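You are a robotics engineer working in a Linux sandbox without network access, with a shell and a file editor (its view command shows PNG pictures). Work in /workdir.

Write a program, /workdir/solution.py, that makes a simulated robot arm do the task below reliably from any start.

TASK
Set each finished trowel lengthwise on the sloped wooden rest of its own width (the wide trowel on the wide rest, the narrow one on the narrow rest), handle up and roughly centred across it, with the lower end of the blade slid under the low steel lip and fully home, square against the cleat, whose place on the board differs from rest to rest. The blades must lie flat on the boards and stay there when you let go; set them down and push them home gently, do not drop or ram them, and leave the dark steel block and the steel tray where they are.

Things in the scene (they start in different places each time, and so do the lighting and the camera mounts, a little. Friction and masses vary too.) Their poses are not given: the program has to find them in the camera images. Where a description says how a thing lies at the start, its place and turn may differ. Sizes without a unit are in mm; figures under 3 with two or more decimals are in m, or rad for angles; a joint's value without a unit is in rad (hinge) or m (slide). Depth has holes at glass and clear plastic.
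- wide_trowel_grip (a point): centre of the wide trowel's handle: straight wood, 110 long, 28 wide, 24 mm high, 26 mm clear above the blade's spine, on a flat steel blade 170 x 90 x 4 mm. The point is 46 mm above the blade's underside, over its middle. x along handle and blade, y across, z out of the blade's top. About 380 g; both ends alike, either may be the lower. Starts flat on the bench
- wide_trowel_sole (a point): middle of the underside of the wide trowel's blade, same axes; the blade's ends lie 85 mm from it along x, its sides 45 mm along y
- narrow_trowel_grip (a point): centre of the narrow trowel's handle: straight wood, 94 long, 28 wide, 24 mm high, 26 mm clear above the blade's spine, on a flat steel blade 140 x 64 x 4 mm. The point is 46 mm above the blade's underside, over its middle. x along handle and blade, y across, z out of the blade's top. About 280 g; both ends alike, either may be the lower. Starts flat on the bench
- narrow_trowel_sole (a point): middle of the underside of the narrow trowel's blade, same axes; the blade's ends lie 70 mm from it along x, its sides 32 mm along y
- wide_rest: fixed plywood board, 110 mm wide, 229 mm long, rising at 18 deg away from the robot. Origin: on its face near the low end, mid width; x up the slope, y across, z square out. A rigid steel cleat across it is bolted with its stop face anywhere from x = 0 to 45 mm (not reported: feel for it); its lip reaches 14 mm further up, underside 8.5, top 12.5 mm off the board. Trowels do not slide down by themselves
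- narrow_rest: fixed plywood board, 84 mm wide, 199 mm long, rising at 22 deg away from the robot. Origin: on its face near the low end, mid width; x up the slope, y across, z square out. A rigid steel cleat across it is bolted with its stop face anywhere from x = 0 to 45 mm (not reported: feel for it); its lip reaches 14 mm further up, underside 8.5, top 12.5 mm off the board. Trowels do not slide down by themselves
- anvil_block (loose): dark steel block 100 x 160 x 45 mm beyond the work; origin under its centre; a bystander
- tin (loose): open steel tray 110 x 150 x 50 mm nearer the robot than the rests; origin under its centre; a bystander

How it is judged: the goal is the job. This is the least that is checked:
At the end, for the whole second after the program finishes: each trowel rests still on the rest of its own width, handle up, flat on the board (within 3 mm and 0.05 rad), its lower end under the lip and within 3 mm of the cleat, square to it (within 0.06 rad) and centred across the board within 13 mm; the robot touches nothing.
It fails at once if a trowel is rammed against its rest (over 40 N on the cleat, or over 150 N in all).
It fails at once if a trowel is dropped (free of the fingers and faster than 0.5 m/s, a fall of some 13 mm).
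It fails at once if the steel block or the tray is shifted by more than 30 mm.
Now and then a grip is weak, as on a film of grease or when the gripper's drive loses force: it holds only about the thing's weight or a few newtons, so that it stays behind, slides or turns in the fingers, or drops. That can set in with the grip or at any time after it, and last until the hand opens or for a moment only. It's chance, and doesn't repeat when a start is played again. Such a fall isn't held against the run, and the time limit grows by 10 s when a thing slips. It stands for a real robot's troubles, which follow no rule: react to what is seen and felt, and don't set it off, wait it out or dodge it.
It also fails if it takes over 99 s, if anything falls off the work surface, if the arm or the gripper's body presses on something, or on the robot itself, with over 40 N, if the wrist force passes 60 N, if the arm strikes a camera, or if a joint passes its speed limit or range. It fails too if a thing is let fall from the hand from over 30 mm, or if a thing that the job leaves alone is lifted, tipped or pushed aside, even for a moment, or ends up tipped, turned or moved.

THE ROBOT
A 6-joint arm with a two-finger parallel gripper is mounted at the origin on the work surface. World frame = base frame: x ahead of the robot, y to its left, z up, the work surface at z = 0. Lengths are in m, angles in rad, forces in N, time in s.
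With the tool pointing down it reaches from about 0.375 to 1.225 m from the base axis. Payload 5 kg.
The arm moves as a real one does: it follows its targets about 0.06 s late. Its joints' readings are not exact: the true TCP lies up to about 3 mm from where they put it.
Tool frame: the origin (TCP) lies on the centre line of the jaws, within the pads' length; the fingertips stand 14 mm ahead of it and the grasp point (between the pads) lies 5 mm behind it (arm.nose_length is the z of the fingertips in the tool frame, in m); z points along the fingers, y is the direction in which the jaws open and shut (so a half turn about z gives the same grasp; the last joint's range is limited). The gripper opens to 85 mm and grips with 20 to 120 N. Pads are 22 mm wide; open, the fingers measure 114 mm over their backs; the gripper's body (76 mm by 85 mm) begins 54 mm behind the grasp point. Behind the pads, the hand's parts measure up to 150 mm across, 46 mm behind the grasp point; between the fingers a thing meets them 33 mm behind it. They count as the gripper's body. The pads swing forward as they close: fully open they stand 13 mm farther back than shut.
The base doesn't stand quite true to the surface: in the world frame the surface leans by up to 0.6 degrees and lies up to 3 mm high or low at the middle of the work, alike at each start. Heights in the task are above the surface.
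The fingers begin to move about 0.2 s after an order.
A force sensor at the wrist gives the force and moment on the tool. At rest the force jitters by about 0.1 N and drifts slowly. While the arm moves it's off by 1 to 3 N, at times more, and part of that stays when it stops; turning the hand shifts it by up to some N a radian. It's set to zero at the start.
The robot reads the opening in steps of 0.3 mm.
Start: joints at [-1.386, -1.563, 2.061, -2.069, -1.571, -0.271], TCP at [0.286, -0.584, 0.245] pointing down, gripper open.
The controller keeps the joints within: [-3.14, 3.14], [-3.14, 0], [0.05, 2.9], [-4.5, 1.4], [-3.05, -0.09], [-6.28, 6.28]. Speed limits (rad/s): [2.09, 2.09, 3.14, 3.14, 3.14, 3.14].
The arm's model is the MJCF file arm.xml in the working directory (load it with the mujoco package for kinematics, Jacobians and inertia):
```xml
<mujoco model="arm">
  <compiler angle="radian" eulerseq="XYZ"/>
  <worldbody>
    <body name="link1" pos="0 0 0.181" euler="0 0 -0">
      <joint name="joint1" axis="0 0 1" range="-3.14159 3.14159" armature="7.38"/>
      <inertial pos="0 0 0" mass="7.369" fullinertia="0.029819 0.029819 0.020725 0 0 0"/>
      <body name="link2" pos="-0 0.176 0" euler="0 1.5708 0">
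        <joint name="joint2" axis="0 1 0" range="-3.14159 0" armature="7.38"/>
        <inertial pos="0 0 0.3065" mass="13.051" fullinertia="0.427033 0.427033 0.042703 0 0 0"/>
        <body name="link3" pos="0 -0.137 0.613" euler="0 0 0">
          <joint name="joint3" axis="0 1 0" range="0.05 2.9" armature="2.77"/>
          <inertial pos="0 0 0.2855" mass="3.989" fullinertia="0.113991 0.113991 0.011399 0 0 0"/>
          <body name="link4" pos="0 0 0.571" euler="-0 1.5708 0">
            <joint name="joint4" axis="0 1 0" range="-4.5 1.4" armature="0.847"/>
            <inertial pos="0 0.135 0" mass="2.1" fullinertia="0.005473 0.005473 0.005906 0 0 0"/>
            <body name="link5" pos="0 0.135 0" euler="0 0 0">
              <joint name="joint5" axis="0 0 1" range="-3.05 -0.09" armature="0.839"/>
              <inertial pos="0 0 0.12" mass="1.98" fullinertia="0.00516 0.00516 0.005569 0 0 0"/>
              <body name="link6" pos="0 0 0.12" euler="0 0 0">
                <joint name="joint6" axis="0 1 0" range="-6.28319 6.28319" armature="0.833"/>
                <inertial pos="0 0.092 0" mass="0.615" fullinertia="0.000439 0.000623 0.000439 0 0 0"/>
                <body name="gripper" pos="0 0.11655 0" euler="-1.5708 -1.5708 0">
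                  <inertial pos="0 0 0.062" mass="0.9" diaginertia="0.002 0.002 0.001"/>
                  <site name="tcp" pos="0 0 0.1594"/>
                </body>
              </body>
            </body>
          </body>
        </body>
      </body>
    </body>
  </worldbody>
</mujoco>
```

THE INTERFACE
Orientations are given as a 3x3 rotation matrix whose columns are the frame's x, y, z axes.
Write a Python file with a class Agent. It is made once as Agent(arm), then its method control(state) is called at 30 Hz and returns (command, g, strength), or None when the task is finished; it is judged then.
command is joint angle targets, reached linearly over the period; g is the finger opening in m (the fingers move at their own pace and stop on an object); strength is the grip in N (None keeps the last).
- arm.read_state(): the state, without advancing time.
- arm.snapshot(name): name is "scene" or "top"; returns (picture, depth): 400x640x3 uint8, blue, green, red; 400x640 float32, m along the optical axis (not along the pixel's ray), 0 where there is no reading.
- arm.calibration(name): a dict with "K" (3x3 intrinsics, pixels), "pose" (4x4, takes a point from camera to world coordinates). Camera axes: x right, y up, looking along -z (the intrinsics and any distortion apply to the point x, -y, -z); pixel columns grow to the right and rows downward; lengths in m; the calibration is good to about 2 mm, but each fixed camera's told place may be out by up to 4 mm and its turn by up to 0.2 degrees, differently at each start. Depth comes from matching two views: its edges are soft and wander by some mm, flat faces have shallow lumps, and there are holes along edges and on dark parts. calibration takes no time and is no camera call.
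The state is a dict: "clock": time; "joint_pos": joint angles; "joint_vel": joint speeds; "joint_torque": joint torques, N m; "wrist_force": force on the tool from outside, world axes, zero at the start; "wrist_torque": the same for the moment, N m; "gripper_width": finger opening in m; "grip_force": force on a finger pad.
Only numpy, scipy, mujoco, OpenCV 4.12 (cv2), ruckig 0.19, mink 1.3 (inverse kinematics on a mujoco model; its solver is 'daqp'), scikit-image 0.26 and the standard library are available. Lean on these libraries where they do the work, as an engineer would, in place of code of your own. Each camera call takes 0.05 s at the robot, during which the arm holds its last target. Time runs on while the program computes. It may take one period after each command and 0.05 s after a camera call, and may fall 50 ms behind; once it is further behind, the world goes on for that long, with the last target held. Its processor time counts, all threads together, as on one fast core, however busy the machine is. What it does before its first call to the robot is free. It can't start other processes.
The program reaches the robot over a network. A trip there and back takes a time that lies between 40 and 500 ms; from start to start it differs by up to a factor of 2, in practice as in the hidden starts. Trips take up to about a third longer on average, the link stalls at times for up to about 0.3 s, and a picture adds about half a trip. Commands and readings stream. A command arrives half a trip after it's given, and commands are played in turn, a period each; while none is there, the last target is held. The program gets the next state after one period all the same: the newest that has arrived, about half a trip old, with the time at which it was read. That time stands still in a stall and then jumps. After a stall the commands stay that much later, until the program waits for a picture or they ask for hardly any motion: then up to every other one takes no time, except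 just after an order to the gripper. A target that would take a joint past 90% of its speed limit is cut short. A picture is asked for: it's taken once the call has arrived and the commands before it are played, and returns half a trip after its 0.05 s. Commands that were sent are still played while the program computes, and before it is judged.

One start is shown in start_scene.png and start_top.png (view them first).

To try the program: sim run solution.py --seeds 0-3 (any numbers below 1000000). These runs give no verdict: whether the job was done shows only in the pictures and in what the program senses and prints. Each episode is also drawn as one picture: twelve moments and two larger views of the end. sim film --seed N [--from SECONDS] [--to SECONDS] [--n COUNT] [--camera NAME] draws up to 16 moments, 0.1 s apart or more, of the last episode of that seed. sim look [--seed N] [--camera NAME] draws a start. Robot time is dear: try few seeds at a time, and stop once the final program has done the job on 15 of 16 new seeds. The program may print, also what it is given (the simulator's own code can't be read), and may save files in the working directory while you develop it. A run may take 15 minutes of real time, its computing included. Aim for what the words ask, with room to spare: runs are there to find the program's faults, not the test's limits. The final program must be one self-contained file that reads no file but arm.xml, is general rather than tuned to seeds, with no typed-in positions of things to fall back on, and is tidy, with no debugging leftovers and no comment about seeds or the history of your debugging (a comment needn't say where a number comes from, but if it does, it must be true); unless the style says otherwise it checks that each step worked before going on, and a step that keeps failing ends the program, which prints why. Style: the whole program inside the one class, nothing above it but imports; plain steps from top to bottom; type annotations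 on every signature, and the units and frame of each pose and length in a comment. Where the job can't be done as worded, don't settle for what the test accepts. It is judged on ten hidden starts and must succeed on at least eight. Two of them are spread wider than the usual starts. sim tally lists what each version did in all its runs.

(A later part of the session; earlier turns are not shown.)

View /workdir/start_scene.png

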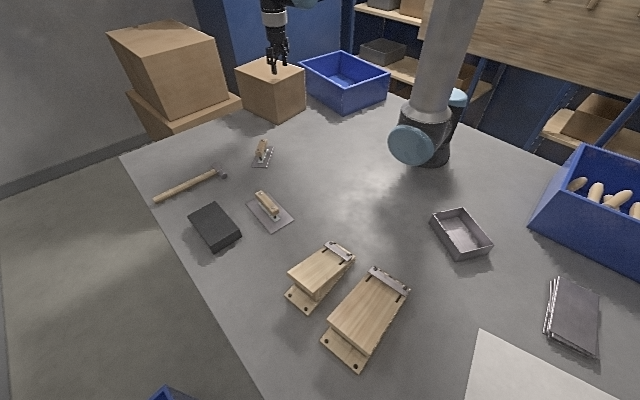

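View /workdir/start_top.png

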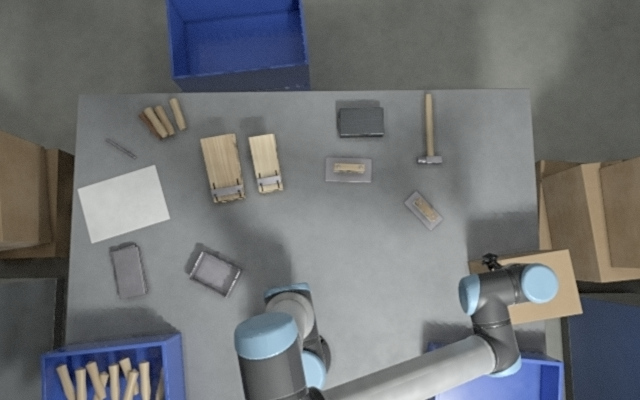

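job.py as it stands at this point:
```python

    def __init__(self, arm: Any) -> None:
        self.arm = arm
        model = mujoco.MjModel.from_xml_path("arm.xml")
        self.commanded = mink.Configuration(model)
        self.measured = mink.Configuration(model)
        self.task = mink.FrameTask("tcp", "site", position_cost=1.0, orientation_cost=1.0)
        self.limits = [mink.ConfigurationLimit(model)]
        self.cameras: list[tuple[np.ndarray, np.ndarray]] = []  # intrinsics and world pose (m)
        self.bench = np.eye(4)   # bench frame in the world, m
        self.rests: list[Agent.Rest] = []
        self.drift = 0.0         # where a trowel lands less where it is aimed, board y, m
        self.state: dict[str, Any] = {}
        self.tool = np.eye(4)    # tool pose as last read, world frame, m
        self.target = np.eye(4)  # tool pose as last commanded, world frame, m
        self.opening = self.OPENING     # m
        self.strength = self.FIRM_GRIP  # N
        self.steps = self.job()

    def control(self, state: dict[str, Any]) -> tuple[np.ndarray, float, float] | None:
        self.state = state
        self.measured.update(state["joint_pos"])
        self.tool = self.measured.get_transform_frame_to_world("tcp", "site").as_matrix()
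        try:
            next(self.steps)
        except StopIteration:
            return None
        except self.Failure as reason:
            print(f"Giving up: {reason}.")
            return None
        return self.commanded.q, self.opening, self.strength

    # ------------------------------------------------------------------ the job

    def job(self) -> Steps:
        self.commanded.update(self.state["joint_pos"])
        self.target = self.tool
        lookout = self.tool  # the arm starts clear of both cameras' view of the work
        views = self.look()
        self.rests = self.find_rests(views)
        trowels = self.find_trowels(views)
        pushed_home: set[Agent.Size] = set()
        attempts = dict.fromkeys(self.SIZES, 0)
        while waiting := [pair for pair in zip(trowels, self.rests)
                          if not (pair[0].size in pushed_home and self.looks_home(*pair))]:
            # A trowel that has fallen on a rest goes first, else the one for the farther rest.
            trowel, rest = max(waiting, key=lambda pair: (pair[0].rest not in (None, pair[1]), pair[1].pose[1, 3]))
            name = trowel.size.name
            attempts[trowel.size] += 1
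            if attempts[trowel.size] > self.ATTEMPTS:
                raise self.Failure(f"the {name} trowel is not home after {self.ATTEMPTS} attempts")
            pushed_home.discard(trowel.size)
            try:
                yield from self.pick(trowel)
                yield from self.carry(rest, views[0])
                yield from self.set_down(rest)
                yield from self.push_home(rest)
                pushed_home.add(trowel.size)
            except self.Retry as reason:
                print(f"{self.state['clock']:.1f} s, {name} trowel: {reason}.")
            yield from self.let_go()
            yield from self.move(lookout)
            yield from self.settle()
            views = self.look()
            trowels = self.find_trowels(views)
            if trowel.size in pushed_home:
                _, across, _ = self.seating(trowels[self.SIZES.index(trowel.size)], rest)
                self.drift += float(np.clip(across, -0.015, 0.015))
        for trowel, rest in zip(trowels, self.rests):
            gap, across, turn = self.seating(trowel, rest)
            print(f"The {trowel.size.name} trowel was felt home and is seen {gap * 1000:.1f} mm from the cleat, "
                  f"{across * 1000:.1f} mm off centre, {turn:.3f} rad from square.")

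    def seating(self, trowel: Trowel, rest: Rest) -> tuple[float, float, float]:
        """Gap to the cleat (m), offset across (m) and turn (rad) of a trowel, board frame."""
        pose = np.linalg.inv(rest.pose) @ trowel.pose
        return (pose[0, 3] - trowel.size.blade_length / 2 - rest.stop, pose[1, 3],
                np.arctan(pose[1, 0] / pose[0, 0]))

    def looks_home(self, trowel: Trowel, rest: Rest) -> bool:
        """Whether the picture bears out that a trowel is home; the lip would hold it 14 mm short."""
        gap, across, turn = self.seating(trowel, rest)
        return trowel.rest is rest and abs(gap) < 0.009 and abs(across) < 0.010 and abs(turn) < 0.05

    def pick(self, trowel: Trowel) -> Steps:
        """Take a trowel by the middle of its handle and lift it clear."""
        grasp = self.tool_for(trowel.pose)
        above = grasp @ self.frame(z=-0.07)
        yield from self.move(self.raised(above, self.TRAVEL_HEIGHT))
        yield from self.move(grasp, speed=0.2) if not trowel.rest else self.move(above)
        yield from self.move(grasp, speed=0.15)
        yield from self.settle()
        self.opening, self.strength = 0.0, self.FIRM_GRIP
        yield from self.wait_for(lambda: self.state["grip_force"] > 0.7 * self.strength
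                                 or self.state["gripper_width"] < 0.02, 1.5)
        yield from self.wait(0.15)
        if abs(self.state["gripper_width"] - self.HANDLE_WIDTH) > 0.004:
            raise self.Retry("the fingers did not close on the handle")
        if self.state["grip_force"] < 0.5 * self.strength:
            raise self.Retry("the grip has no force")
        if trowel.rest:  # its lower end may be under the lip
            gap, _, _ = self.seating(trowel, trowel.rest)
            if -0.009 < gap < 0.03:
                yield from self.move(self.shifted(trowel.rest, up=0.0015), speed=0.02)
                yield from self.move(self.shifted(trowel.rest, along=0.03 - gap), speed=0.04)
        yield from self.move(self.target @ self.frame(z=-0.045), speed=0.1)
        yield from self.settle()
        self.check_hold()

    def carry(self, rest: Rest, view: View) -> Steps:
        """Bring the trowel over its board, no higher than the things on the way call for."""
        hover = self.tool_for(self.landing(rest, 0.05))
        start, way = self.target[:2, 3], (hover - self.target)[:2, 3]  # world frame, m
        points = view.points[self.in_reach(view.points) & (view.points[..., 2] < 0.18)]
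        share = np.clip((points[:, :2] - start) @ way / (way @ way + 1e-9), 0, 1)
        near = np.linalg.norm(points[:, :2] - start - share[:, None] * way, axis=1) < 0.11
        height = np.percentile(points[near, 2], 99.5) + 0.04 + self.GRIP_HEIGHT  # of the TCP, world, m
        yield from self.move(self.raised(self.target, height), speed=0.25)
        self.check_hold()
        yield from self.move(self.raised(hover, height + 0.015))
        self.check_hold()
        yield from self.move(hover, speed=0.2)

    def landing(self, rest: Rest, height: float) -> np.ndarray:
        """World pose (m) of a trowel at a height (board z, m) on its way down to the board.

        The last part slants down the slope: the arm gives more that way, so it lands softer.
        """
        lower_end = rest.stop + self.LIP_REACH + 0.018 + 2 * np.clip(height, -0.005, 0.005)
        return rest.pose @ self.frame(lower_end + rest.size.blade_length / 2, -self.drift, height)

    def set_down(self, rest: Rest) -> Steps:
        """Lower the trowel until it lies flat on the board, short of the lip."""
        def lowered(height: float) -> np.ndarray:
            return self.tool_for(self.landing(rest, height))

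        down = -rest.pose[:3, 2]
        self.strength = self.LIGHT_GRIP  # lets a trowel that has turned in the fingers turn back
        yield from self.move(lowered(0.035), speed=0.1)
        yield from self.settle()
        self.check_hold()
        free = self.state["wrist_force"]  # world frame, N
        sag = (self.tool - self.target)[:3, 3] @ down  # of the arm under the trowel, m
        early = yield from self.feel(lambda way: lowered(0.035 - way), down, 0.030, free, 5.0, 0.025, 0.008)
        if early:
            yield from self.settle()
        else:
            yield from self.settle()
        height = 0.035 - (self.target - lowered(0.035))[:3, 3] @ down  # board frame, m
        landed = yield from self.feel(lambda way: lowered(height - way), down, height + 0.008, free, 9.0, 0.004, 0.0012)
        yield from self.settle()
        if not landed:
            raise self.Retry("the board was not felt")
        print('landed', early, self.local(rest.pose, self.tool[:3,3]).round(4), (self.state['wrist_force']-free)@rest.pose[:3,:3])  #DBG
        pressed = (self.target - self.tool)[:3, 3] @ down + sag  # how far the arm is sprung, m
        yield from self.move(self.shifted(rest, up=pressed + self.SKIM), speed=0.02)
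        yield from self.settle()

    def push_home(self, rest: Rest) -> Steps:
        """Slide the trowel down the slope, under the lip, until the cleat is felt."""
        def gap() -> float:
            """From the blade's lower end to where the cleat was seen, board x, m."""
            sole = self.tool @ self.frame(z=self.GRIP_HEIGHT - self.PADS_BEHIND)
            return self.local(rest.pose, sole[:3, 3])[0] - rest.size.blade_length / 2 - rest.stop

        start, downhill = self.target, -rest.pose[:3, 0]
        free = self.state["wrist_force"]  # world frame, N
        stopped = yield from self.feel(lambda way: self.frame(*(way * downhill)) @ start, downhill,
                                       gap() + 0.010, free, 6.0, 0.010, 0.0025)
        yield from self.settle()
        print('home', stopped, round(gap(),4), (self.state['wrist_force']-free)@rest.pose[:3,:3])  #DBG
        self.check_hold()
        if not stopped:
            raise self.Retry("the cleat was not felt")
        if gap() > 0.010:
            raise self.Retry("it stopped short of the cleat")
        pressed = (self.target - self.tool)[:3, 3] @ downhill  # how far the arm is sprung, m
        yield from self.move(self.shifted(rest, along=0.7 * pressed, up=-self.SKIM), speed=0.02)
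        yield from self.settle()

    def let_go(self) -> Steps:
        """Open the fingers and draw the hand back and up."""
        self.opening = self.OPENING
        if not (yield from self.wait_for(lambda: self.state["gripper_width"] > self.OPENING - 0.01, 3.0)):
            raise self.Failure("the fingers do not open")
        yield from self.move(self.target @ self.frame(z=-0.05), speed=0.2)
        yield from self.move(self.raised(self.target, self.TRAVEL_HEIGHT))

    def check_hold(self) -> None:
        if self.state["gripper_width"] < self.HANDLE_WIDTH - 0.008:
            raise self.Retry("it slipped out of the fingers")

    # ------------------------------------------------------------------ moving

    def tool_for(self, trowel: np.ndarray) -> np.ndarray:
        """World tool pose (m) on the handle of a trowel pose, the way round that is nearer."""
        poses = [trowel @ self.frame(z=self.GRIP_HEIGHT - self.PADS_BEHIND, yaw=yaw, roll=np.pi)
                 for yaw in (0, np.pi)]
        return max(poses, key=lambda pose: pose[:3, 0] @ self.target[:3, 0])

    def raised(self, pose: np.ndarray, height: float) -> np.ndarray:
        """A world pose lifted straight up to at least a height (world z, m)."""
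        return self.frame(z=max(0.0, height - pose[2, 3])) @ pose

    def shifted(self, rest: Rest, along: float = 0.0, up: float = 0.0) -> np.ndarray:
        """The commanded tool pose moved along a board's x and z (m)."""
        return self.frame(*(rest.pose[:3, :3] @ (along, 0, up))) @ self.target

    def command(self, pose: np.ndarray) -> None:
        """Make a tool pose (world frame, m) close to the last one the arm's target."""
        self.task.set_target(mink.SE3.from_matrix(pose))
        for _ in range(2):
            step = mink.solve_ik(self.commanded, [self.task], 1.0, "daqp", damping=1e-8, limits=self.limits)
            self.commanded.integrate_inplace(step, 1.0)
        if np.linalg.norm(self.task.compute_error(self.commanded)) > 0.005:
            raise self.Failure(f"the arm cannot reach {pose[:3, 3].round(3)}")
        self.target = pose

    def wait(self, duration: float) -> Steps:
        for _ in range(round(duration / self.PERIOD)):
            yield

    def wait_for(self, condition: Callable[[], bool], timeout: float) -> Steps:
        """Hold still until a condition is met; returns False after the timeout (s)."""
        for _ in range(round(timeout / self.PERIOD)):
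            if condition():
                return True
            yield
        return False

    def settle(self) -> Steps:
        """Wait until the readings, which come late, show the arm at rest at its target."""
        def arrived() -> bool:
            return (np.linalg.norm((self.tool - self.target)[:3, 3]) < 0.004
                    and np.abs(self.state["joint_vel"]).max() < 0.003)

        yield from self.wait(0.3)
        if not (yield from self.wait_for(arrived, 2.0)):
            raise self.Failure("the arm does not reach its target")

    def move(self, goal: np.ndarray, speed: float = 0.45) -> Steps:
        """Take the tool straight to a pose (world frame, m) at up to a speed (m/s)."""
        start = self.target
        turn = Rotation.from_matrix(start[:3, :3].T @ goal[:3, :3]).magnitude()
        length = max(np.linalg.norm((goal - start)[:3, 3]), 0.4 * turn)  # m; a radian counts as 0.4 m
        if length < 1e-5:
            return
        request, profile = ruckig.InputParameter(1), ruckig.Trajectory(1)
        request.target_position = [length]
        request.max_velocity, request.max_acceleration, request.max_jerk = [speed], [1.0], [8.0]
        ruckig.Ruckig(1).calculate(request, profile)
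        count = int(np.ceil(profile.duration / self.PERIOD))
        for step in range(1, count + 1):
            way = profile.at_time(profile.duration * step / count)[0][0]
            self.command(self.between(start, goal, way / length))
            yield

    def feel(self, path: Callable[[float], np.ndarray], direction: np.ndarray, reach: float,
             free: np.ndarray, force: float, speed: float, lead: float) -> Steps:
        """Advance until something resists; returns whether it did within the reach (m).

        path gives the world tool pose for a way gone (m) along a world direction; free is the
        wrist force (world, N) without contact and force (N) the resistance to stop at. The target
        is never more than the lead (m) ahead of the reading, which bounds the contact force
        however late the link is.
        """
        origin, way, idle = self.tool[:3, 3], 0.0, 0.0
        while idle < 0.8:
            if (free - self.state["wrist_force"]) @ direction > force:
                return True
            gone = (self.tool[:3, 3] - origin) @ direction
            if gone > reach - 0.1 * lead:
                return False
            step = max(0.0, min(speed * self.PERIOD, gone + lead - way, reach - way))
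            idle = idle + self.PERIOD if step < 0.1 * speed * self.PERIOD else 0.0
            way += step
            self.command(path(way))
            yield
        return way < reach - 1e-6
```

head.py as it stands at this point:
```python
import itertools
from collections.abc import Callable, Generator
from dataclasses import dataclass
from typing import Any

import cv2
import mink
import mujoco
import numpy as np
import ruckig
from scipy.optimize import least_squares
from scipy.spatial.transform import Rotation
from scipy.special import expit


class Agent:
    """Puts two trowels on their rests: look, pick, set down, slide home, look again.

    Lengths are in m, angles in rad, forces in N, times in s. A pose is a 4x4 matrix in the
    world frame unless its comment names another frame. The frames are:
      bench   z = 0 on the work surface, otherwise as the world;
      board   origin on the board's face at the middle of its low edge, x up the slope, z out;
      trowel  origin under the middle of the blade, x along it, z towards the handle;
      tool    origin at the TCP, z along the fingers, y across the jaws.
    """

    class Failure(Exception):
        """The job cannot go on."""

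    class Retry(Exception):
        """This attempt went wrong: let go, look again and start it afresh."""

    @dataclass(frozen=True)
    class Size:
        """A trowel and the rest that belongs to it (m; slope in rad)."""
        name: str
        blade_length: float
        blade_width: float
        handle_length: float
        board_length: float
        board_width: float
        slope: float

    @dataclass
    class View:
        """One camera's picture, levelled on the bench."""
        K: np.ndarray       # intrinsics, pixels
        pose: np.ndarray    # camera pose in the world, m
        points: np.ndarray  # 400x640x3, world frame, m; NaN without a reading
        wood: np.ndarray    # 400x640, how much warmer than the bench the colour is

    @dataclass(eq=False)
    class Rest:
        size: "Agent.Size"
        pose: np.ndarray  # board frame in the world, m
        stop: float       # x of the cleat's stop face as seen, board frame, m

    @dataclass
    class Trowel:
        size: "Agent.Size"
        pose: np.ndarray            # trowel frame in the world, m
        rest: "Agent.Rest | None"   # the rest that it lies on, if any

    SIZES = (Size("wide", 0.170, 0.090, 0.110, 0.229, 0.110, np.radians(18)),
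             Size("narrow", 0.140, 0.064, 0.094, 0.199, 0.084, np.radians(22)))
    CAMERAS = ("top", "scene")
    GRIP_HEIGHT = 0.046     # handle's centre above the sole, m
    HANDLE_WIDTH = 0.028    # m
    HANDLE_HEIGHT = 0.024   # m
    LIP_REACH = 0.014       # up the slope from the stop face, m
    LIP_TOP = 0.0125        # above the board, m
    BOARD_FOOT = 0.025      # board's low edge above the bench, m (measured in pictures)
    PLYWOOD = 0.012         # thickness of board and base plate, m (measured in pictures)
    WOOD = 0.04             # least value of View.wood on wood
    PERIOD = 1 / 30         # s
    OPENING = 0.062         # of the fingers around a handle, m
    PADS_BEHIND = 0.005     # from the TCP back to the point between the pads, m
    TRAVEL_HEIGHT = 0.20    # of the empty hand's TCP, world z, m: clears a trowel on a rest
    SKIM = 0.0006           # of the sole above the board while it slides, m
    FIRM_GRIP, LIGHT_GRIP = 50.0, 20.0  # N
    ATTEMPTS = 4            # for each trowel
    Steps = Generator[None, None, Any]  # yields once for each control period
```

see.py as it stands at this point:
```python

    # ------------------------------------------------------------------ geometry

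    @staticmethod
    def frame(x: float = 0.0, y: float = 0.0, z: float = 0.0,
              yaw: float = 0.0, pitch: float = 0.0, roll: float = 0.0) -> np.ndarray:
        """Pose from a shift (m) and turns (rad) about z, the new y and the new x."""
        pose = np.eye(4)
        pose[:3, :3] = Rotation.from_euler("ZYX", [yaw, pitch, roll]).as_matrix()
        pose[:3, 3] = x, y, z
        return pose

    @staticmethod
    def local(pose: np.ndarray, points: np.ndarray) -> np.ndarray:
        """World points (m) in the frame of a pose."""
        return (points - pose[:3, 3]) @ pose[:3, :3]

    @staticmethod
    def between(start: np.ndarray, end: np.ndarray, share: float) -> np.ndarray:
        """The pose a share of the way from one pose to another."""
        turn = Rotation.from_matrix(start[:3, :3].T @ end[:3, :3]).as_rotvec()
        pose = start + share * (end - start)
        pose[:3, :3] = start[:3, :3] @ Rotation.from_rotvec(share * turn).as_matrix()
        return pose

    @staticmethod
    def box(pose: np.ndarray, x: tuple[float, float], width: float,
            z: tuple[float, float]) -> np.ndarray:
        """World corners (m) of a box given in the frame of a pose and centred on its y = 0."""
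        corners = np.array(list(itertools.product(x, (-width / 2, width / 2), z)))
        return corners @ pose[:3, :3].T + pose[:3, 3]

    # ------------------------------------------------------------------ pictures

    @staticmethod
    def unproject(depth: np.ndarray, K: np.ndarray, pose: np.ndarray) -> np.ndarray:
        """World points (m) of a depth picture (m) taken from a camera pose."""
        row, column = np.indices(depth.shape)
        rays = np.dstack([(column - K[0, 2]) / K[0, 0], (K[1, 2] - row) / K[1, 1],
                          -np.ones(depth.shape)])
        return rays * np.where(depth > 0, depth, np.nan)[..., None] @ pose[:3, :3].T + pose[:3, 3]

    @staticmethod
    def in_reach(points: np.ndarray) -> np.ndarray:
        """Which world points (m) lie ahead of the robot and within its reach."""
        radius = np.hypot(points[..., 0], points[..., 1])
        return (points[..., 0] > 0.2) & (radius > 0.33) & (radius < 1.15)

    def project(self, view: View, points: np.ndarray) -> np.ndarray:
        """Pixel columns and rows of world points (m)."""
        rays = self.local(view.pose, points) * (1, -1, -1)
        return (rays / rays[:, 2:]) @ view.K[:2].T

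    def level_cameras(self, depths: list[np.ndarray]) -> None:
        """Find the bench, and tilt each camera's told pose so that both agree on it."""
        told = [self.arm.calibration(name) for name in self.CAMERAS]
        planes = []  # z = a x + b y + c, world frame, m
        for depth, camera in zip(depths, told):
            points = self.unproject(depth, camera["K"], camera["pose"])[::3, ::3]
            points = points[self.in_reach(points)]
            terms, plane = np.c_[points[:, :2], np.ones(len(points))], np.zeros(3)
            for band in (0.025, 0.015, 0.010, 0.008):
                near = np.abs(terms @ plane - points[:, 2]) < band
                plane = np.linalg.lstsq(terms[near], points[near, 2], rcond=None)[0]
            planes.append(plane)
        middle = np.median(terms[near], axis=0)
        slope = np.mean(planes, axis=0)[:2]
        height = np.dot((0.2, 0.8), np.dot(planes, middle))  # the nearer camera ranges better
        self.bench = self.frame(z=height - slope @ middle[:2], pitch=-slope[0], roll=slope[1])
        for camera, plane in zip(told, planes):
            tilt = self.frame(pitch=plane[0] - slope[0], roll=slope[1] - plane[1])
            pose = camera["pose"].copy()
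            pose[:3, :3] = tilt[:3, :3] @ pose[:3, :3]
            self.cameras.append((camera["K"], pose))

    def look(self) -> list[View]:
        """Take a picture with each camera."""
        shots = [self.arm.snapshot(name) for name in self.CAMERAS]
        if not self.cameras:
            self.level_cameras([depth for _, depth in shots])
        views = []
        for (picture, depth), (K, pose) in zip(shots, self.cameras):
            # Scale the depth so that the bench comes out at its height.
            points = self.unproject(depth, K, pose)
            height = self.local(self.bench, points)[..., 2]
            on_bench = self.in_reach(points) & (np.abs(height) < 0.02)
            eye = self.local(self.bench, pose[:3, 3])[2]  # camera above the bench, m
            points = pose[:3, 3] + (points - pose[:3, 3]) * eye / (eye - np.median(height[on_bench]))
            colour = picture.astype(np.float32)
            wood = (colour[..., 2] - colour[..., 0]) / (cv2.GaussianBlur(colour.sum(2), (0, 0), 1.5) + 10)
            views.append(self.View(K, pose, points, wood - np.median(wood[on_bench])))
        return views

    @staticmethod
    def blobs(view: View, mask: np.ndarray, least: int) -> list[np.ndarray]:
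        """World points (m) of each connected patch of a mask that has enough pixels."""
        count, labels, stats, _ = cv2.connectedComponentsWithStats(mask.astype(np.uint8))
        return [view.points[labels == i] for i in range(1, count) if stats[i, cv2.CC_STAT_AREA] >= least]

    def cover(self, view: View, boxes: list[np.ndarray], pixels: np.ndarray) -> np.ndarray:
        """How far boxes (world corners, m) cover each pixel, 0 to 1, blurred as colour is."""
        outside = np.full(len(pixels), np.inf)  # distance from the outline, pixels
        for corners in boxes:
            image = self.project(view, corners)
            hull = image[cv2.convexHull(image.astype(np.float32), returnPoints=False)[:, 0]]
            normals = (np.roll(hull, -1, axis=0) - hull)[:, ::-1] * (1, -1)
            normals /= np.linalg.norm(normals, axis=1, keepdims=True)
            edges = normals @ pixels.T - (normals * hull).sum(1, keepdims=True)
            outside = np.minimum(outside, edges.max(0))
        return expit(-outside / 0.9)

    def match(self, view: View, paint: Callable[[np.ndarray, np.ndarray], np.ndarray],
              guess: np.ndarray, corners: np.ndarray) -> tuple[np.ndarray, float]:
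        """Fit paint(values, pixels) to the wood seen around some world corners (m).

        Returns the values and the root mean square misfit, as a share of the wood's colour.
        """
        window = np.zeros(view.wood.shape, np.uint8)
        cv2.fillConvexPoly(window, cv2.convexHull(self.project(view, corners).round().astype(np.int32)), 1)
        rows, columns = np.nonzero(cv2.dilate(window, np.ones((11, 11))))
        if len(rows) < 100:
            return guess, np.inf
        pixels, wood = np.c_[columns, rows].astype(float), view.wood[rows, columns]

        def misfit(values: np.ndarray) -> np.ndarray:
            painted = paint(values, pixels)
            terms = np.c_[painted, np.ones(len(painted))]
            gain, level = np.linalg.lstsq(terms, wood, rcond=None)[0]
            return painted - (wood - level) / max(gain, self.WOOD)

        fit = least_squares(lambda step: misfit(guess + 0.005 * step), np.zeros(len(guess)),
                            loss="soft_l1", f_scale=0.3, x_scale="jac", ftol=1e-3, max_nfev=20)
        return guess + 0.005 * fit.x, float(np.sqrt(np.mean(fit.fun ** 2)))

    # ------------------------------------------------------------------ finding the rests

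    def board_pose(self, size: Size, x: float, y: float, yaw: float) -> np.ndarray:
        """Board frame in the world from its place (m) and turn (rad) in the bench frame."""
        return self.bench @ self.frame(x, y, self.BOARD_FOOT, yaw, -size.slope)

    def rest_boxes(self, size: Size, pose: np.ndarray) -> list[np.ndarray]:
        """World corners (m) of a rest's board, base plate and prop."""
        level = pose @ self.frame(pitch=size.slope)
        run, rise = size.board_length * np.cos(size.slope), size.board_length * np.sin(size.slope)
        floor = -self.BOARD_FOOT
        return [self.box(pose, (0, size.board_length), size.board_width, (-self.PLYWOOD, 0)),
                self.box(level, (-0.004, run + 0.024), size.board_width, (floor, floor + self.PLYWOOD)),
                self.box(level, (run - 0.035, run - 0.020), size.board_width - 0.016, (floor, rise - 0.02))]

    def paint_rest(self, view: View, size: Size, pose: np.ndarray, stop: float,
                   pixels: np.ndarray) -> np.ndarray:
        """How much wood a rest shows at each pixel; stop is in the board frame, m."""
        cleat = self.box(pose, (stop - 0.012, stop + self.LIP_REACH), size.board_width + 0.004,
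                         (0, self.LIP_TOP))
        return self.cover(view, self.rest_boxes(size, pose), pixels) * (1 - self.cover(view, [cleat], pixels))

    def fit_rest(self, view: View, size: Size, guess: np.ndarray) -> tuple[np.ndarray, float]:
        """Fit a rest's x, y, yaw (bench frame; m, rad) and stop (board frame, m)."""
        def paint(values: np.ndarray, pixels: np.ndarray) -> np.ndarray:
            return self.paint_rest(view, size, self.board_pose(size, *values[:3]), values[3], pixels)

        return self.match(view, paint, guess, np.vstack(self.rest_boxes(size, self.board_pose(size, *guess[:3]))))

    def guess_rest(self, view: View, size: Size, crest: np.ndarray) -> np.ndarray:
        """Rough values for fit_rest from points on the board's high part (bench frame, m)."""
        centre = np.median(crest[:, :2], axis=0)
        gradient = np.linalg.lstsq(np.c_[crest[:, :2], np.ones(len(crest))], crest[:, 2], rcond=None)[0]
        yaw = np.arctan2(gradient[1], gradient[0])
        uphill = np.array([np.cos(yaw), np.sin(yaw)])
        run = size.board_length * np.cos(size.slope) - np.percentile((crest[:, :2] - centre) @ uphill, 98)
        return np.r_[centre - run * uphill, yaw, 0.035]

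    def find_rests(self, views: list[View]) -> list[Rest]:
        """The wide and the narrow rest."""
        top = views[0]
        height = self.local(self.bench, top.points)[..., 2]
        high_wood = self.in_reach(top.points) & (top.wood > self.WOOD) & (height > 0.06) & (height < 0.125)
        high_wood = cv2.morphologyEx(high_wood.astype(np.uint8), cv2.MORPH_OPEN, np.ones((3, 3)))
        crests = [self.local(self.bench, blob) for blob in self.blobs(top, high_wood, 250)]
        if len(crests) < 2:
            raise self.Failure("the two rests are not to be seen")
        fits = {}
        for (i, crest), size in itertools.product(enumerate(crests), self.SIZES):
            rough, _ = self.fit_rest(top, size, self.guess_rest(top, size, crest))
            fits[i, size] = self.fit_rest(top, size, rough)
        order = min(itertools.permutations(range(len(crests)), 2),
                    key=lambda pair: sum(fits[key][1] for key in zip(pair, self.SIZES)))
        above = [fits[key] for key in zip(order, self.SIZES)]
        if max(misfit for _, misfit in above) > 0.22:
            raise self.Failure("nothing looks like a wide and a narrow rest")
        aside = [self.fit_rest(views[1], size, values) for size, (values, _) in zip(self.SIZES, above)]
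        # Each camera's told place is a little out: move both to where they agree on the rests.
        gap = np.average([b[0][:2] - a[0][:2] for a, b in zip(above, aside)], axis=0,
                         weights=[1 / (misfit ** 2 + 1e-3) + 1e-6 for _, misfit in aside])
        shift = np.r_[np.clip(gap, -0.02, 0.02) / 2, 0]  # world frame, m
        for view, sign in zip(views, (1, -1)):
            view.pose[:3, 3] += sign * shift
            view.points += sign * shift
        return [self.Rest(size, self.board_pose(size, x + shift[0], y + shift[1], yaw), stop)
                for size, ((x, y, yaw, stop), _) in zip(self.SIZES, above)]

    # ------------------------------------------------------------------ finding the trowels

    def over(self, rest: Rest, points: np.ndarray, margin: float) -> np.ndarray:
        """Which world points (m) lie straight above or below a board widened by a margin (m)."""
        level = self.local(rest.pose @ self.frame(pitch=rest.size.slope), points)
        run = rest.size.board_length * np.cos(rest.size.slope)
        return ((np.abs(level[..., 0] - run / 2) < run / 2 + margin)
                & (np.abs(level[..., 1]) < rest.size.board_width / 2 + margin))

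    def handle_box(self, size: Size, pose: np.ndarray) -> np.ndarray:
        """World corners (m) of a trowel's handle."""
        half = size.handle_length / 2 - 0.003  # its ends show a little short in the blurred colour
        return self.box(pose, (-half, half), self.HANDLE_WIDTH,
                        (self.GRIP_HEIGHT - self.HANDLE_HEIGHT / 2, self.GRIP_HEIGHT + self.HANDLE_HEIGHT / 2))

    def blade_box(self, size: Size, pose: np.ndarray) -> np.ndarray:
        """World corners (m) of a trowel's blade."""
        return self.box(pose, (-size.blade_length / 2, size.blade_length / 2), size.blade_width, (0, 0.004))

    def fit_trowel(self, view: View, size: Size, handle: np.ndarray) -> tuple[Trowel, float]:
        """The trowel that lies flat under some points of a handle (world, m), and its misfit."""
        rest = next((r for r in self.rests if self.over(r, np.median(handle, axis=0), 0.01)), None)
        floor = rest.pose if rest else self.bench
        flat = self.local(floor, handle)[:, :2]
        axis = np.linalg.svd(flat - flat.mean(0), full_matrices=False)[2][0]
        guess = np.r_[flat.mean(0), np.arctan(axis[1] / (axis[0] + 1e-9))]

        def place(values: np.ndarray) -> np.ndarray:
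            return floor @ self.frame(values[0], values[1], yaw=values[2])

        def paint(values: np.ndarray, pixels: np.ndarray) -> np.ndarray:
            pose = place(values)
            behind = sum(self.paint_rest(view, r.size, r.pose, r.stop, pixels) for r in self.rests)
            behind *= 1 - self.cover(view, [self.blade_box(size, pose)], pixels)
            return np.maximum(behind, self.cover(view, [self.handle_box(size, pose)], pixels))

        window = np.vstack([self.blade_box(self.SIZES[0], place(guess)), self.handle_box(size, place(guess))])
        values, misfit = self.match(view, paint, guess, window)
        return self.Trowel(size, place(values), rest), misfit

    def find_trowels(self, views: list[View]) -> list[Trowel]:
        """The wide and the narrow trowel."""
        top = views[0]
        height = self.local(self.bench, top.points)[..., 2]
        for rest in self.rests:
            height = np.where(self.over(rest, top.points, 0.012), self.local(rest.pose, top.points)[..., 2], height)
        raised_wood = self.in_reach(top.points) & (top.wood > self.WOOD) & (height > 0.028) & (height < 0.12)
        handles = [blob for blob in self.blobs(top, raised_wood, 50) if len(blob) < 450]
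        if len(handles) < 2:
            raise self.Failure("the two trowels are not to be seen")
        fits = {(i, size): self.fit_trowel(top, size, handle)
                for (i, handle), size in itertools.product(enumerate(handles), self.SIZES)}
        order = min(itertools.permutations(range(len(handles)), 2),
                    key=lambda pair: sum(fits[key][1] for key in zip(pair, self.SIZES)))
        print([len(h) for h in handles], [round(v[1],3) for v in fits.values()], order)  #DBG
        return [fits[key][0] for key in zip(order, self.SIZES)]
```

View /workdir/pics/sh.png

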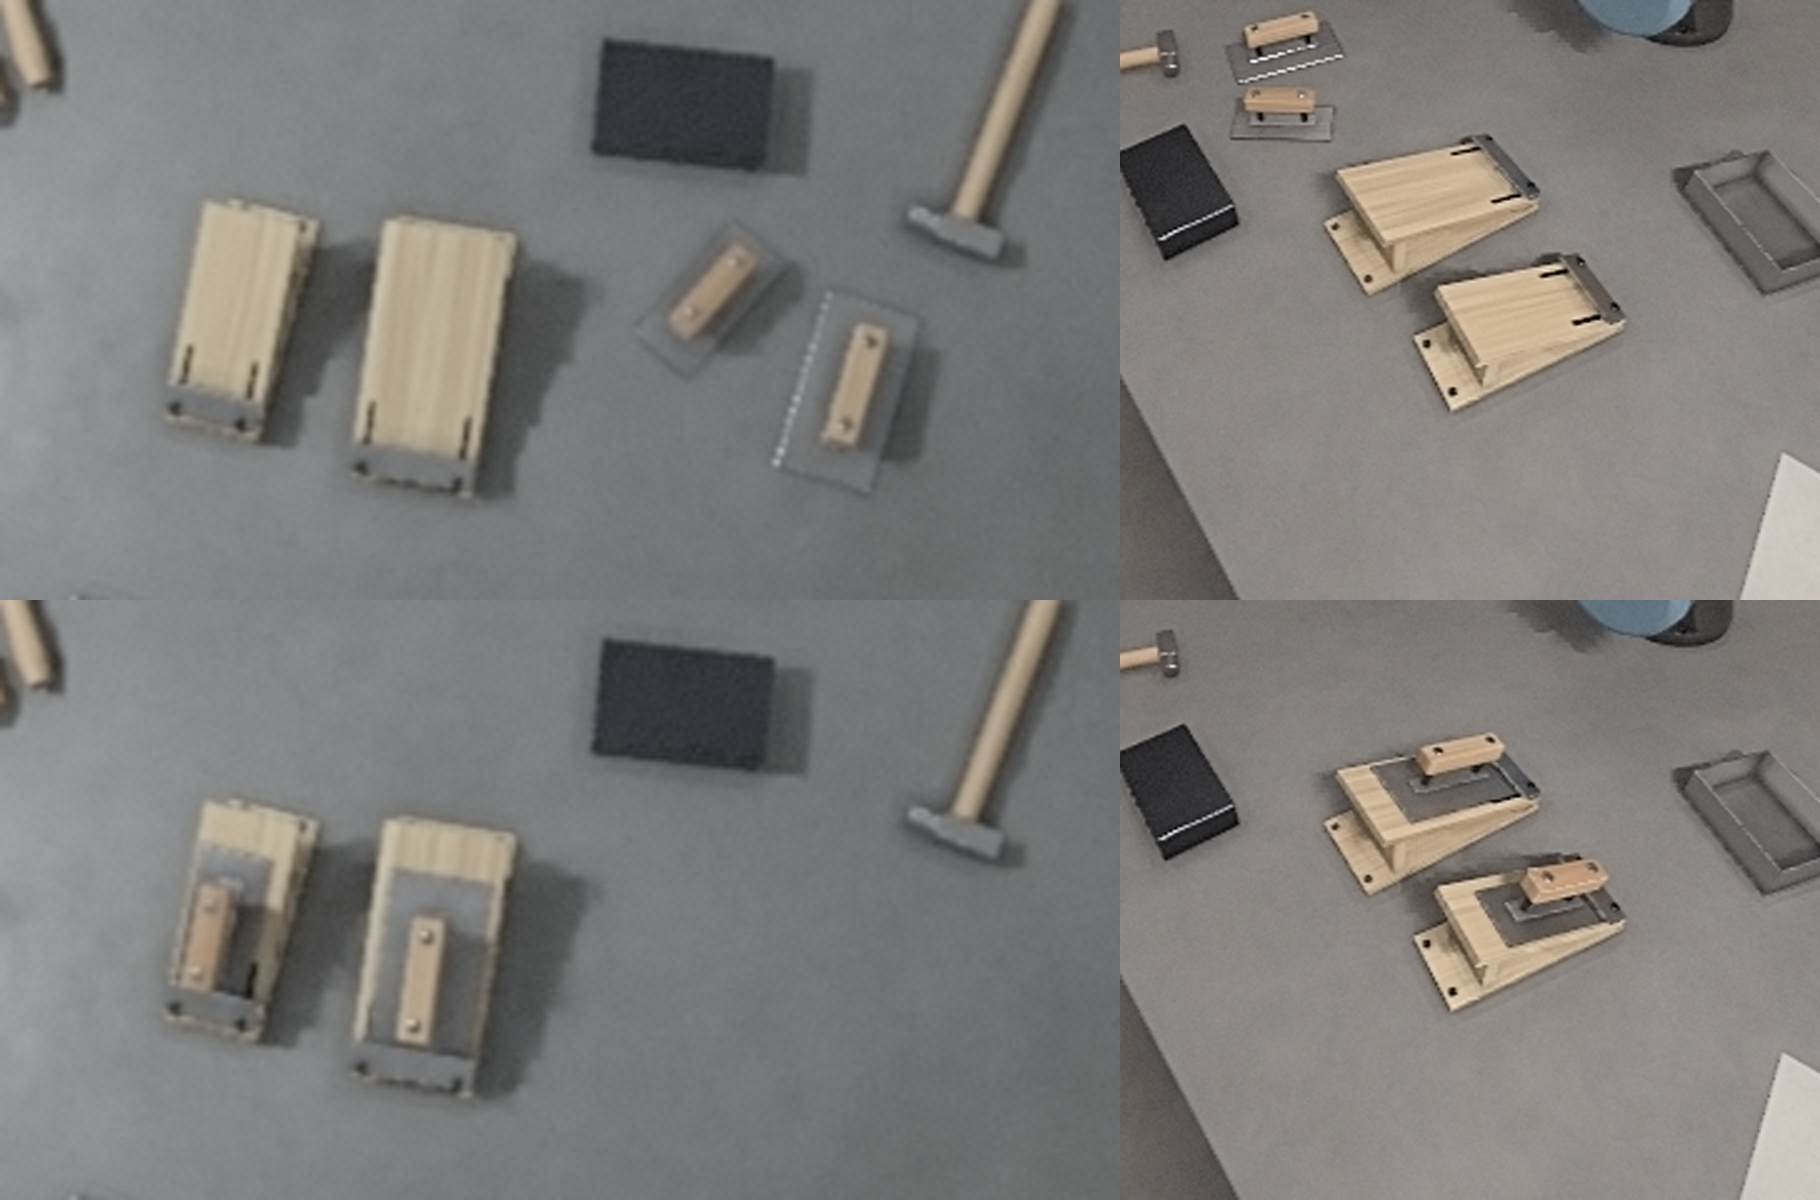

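```bash
cd /workdir; python3 - <<'E'
import re
s=open('job.py').read()
s=s.replace('''        self.opening = self.OPENING     # m
        self.strength = self.FIRM_GRIP  # N
''','''        self.opening = self.OPENING  # m
''').replace("self.opening, self.strength\n","self.opening, self.GRIP\n").replace("self.opening, self.strength = 0.0, self.FIRM_GRIP","self.opening = 0.0").replace("* self.strength","* self.GRIP")
a=s.index("        down = -rest.pose[:3, 2]");b=s.index("        if not landed:")
s=s[:a]+'''        down = -rest.pose[:3, 2]
        yield from self.settle()
        free = self.state["wrist_force"]  # world frame, N
        sag = (self.tool - self.target)[:3, 3] @ down  # of the arm under the trowel, m
        early = yield from self.feel(lambda way: lowered(self.HOVER - way), down, self.HOVER - 0.005, free,
                                     force=4.0, speed=0.025, lead=0.007)
        yield from self.settle()
        height = self.HOVER - (self.target - lowered(self.HOVER))[:3, 3] @ down  # board frame, m
        # This presses hard enough to turn back a trowel that has turned in the fingers.
        landed = yield from self.feel(lambda way: lowered(height - way), down, height + 0.008, free,
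                                      force=10.0, speed=0.004, lead=0.0011)
        yield from self.settle()
'''+s[b:]
s=s.replace("self.landing(rest, 0.05)","self.landing(rest, self.HOVER)")
s=s.replace("        while idle < 0.8:\n","        while idle < 0.8:\n            self.check_hold()\n")
s=s.replace('''        yield from self.move(grasp, speed=0.2) if not trowel.rest else self.move(above)
        yield from self.move(grasp, speed=0.15)
''','''        if trowel.rest:
            yield from self.move(above)
        yield from self.move(grasp, speed=0.2)
''')
open('job.py','w').write(s)
s=open('head.py').read()
s=s.replace("    FIRM_GRIP, LIGHT_GRIP = 50.0, 20.0  # N\n","    HOVER = 0.045           # of the sole above the board before it is lowered, m\n    GRIP = 20.0             # N; light, so that the trowel gives way before anything is strained\n")
open('head.py','w').write(s)

s=open('see.py').read()
a=s.index("    def match(");b=s.index("    # ------------------------------------------------------------------ finding the rests")
s=s[:a]+'''    def match(self, views: list[View], paint: Callable[[View, np.ndarray, np.ndarray], np.ndarray],
              guess: np.ndarray, corners: np.ndarray) -> tuple[np.ndarray, float]:
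        """Fit paint(view, values, pixels) to the wood seen around some corners (world, m).

        Returns the values and the root mean square misfit, as a share of the wood's colour.
        """
        windows = []
        for view in views:
            window = np.zeros(view.wood.shape, np.uint8)
            cv2.fillConvexPoly(window, cv2.convexHull(self.project(view, corners).astype(np.int32)), 1)
            rows, columns = np.nonzero(cv2.dilate(window, np.ones((11, 11))))
            if len(rows) >= 100:
                windows.append((view, np.c_[columns, rows].astype(float), view.wood[rows, columns]))
        if not windows:
            return guess, np.inf

        def misfit(step: np.ndarray) -> np.ndarray:
            errors = []
            for view, pixels, wood in windows:
                painted = paint(view, guess + 0.005 * step, pixels)
                gain, level = np.linalg.lstsq(np.c_[painted, np.ones(len(wood))], wood, rcond=None)[0]
                errors.append(painted - (wood - level) / max(gain, self.WOOD))
            return np.concatenate(errors)

        fit = least_squares(misfit, np.zeros(len(guess)), loss="soft_l1", f_scale=0.3, x_scale="jac",
                            ftol=1e-3, max_nfev=20)
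        return guess + 0.005 * fit.x, float(np.sqrt(np.mean(fit.fun ** 2)))

'''+s[b:]
s=s.replace("def paint(values: np.ndarray, pixels","def paint(view: Agent.View, values: np.ndarray, pixels").replace("return self.match(view, paint, guess, np.vs","return self.match([view], paint, guess, np.vs")
s=s.replace("def fit_trowel(self, view: View,","def fit_trowel(self, views: list[View],").replace("self.match(view, paint, guess, window)","self.match(views if rest else views[:1], paint, guess, window)").replace("self.fit_trowel(top, size, handle)","self.fit_trowel(views, size, handle)")
open('see.py','w').write(s)
E
cat > t3.py <<'E'
import pickle,glob,time,sys,numpy as np
exec(open('head.py').read()+open('job.py').read()+''.join(l for l in open('see.py') if '#DBG' not in l or 'v' in sys.argv))
class Arm:
    def __init__(s,d): s.d=d;s.it=iter(d['shots'])
    def snapshot(s,n): return next(s.it)[1]
    def calibration(s,n): return s.d['cal'][n]
for f in sorted(glob.glob('data/r*%s*.pkl'%(sys.argv[1] if len(sys.argv)>1 else ''))):
    d=pickle.load(open(f,'rb'));a=Agent(Arm(d));V=a.look();a.rests=a.find_rests(V);T=a.find_trowels(V);print(f)
    for i in range(len(d['shots'])//2-1):
        t0=time.process_time();T=a.find_trowels(a.look())
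        print('  %.2f'%(time.process_time()-t0),[(t.size.name,t.rest.size.name,(np.array(a.seating(t,t.rest))*1e3).round(1).tolist()) if t.rest else (t.size.name,t.pose[:3,3].round(3).tolist()) for t in T])
E
OMP_NUM_THREADS=1 OPENBLAS_NUM_THREADS=1 python3 t3.py
cat head.py job.py see.py dbg.py > dev.py; sim run dev.py --seeds 12-17 | grep -v '^    \[\|drawn'
```

```text
data/r1799222487412857660.pkl
  0.38 [('wide', 'wide', [2.2, 5.9, -0.4]), ('narrow', 'narrow', [2.9, 6.2, -3.2])]
data/r1799222487414206822.pkl
  0.47 [('wide', 'wide', [1.5, 1.2, 1.1]), ('narrow', 'narrow', [2.0, 2.4, 5.0])]
data/r1799222712001678793.pkl
  0.34 [('wide', [0.554, -0.303, -0.003]), ('narrow', 'narrow', [5.7, 4.8, -1.1])]
  0.37 [('wide', 'wide', [5.3, -1.1, 0.5]), ('narrow', 'narrow', [5.6, 4.9, -0.4])]
data/r1799222712001712343.pkl
  0.40 [('wide', 'wide', [0.7, 0.4, 9.0]), ('narrow', [0.413, -0.413, 0.001])]
  0.41 [('wide', 'wide', [0.7, 0.5, 8.0]), ('narrow', 'narrow', [3.0, -0.1, 10.2])]
data/r1799222754300736623.pkl
  0.33 [('wide', [0.534, -0.439, -0.001]), ('narrow', 'narrow', [3.7, 0.6, -2.3])]
  0.29 [('wide', 'wide', [2.1, 0.4, 5.5]), ('narrow', 'narrow', [3.7, 0.6, -3.1])]
seed 12: ran (70.56 s, 1.78 s of it while the program computed)
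  peaks (forces smoothed over 0.04 s; joint_speed as a share of its limit): {'wrist_N': 20.63, 'joint_speed': 0.64}
  printed:
    6.2 s, wide trowel: it slipped out of the fingers.
    16.3 s, wide trowel: it slipped out of the fingers.
    landed False [1.361e-01 1.000e-04 4.170e-02] [ 4.32910407 -1.54122926 19.36309696]
    home True 0.0031 [10.89909764 -1.0938413   2.02147718]
    landed False [ 0.1474 -0.0014  0.0404] [ 5.05948359  1.68694044 22.9959951 ]
    home True 0.004 [10.7703246   1.97474229  2.86729052]
    The wide trowel was felt home and is seen 5.0 mm from the cleat, 1.4 mm off centre, -0.001 rad from square.
    The narrow trowel was felt home and is seen 4.8 mm from the cleat, 0.6 mm off centre, 0.017 rad from square.
    log 1799222863258823313
seed 13: ran (49.14 s, 1.41 s of it while the program computed)
  peaks (forces smoothed over 0.04 s; joint_speed as a share of its limit): {'wrist_N': 18.41, 'joint_speed': 0.58}
  printed:
    landed False [0.1331 0.0002 0.0421] [ 3.82886167 -1.8923498  15.67078967]
    home True 0.0024 [10.46131495 -1.21652159  1.65127787]
    landed False [ 0.1217 -0.003   0.0411] [ 4.87450901 -1.67076851 20.3603307 ]
    home True 0.0025 [ 9.89807522 -0.94962596  1.40878747]
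    The wide trowel was felt home and is seen 4.3 mm from the cleat, 3.2 mm off centre, 0.002 rad from square.
    The narrow trowel was felt home and is seen 4.2 mm from the cleat, -1.0 mm off centre, -0.002 rad from square.
    log 1799222863278247932
seed 14: ran (48.43 s, 1.24 s of it while the program computed)
  peaks (forces smoothed over 0.04 s; joint_speed as a share of its limit): {'wrist_N': 13.89, 'joint_speed': 0.65}
  printed:
    landed False [ 0.1275 -0.      0.0416] [ 4.75437552 -0.07236394 15.06716218]
    home True 0.008 [12.06395105  0.42606769  2.21878194]
    landed False [ 0.1526 -0.0063  0.0401] [ 4.65582157  1.90800917 16.26660621]
    home True 0.0054 [10.30004436 -0.03690047  1.79575978]
    The wide trowel was felt home and is seen 3.9 mm from the cleat, 6.1 mm off centre, 0.015 rad from square.
    The narrow trowel was felt home and is seen 5.6 mm from the cleat, -0.6 mm off centre, -0.010 rad from square.
    log 1799222863285166082
seed 15: ran (46.2 s, 1.05 s of it while the program computed)
  peaks (forces smoothed over 0.04 s; joint_speed as a share of its limit): {'wrist_N': 18.11, 'joint_speed': 0.51}
  printed:
    landed False [0.119  0.0002 0.0396] [ 4.13784394 -2.13141643 19.28294401]
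    home True 0.002 [9.97157994 0.08636259 1.04521749]
    landed False [ 0.1621 -0.0038  0.0402] [ 4.12378671  0.16858939 16.55098163]
    home True 0.0022 [10.72298489  0.83168812  1.35144812]
    The wide trowel was felt home and is seen 4.3 mm from the cleat, -0.7 mm off centre, -0.006 rad from square.
    The narrow trowel was felt home and is seen 6.0 mm from the cleat, 3.8 mm off centre, 0.006 rad from square.
    log 1799222863211620153
seed 16: ran (48.78 s, 1.06 s of it while the program computed)
  peaks (forces smoothed over 0.04 s; joint_speed as a share of its limit): {'wrist_N': 18.79, 'joint_speed': 0.68}
  printed:
    landed False [1.548e-01 1.000e-04 4.120e-02] [ 4.82770433 -0.93597757 15.04122228]
    home True 0.0031 [12.05004328  0.28596786  2.20623885]
    landed False [ 0.1136 -0.0024  0.0404] [ 5.69201872  2.42790907 20.66178475]
    home True 0.0063 [10.25618816  1.57888154  1.34418349]
    The wide trowel was felt home and is seen 2.6 mm from the cleat, 2.4 mm off centre, 0.004 rad from square.
    The narrow trowel was felt home and is seen 5.5 mm from the cleat, -0.2 mm off centre, 0.008 rad from square.
    log 1799222900780044574
seed 17: ran (50.93 s, 1.31 s of it while the program computed)
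  peaks (forces smoothed over 0.04 s; joint_speed as a share of its limit): {'wrist_N': 19.14, 'joint_speed': 0.7}
  printed:
    landed False [0.1271 0.     0.0403] [ 4.44039518 -0.10929255 18.20071721]
    home True 0.0047 [ 9.27781356 -0.58583797  1.96046572]
    landed True [ 0.177  -0.0033  0.0463] [-3.24479725  0.90025472 16.33979029]
    home True 0.0005 [12.0525882   0.19192211  1.27801183]
    The wide trowel was felt home and is seen 2.1 mm from the cleat, 0.1 mm off centre, -0.006 rad from square.
    The narrow trowel was felt home and is seen 1.6 mm from the cleat, 3.3 mm off centre, 0.001 rad from square.
    log 1799222901253776120
6 run
```

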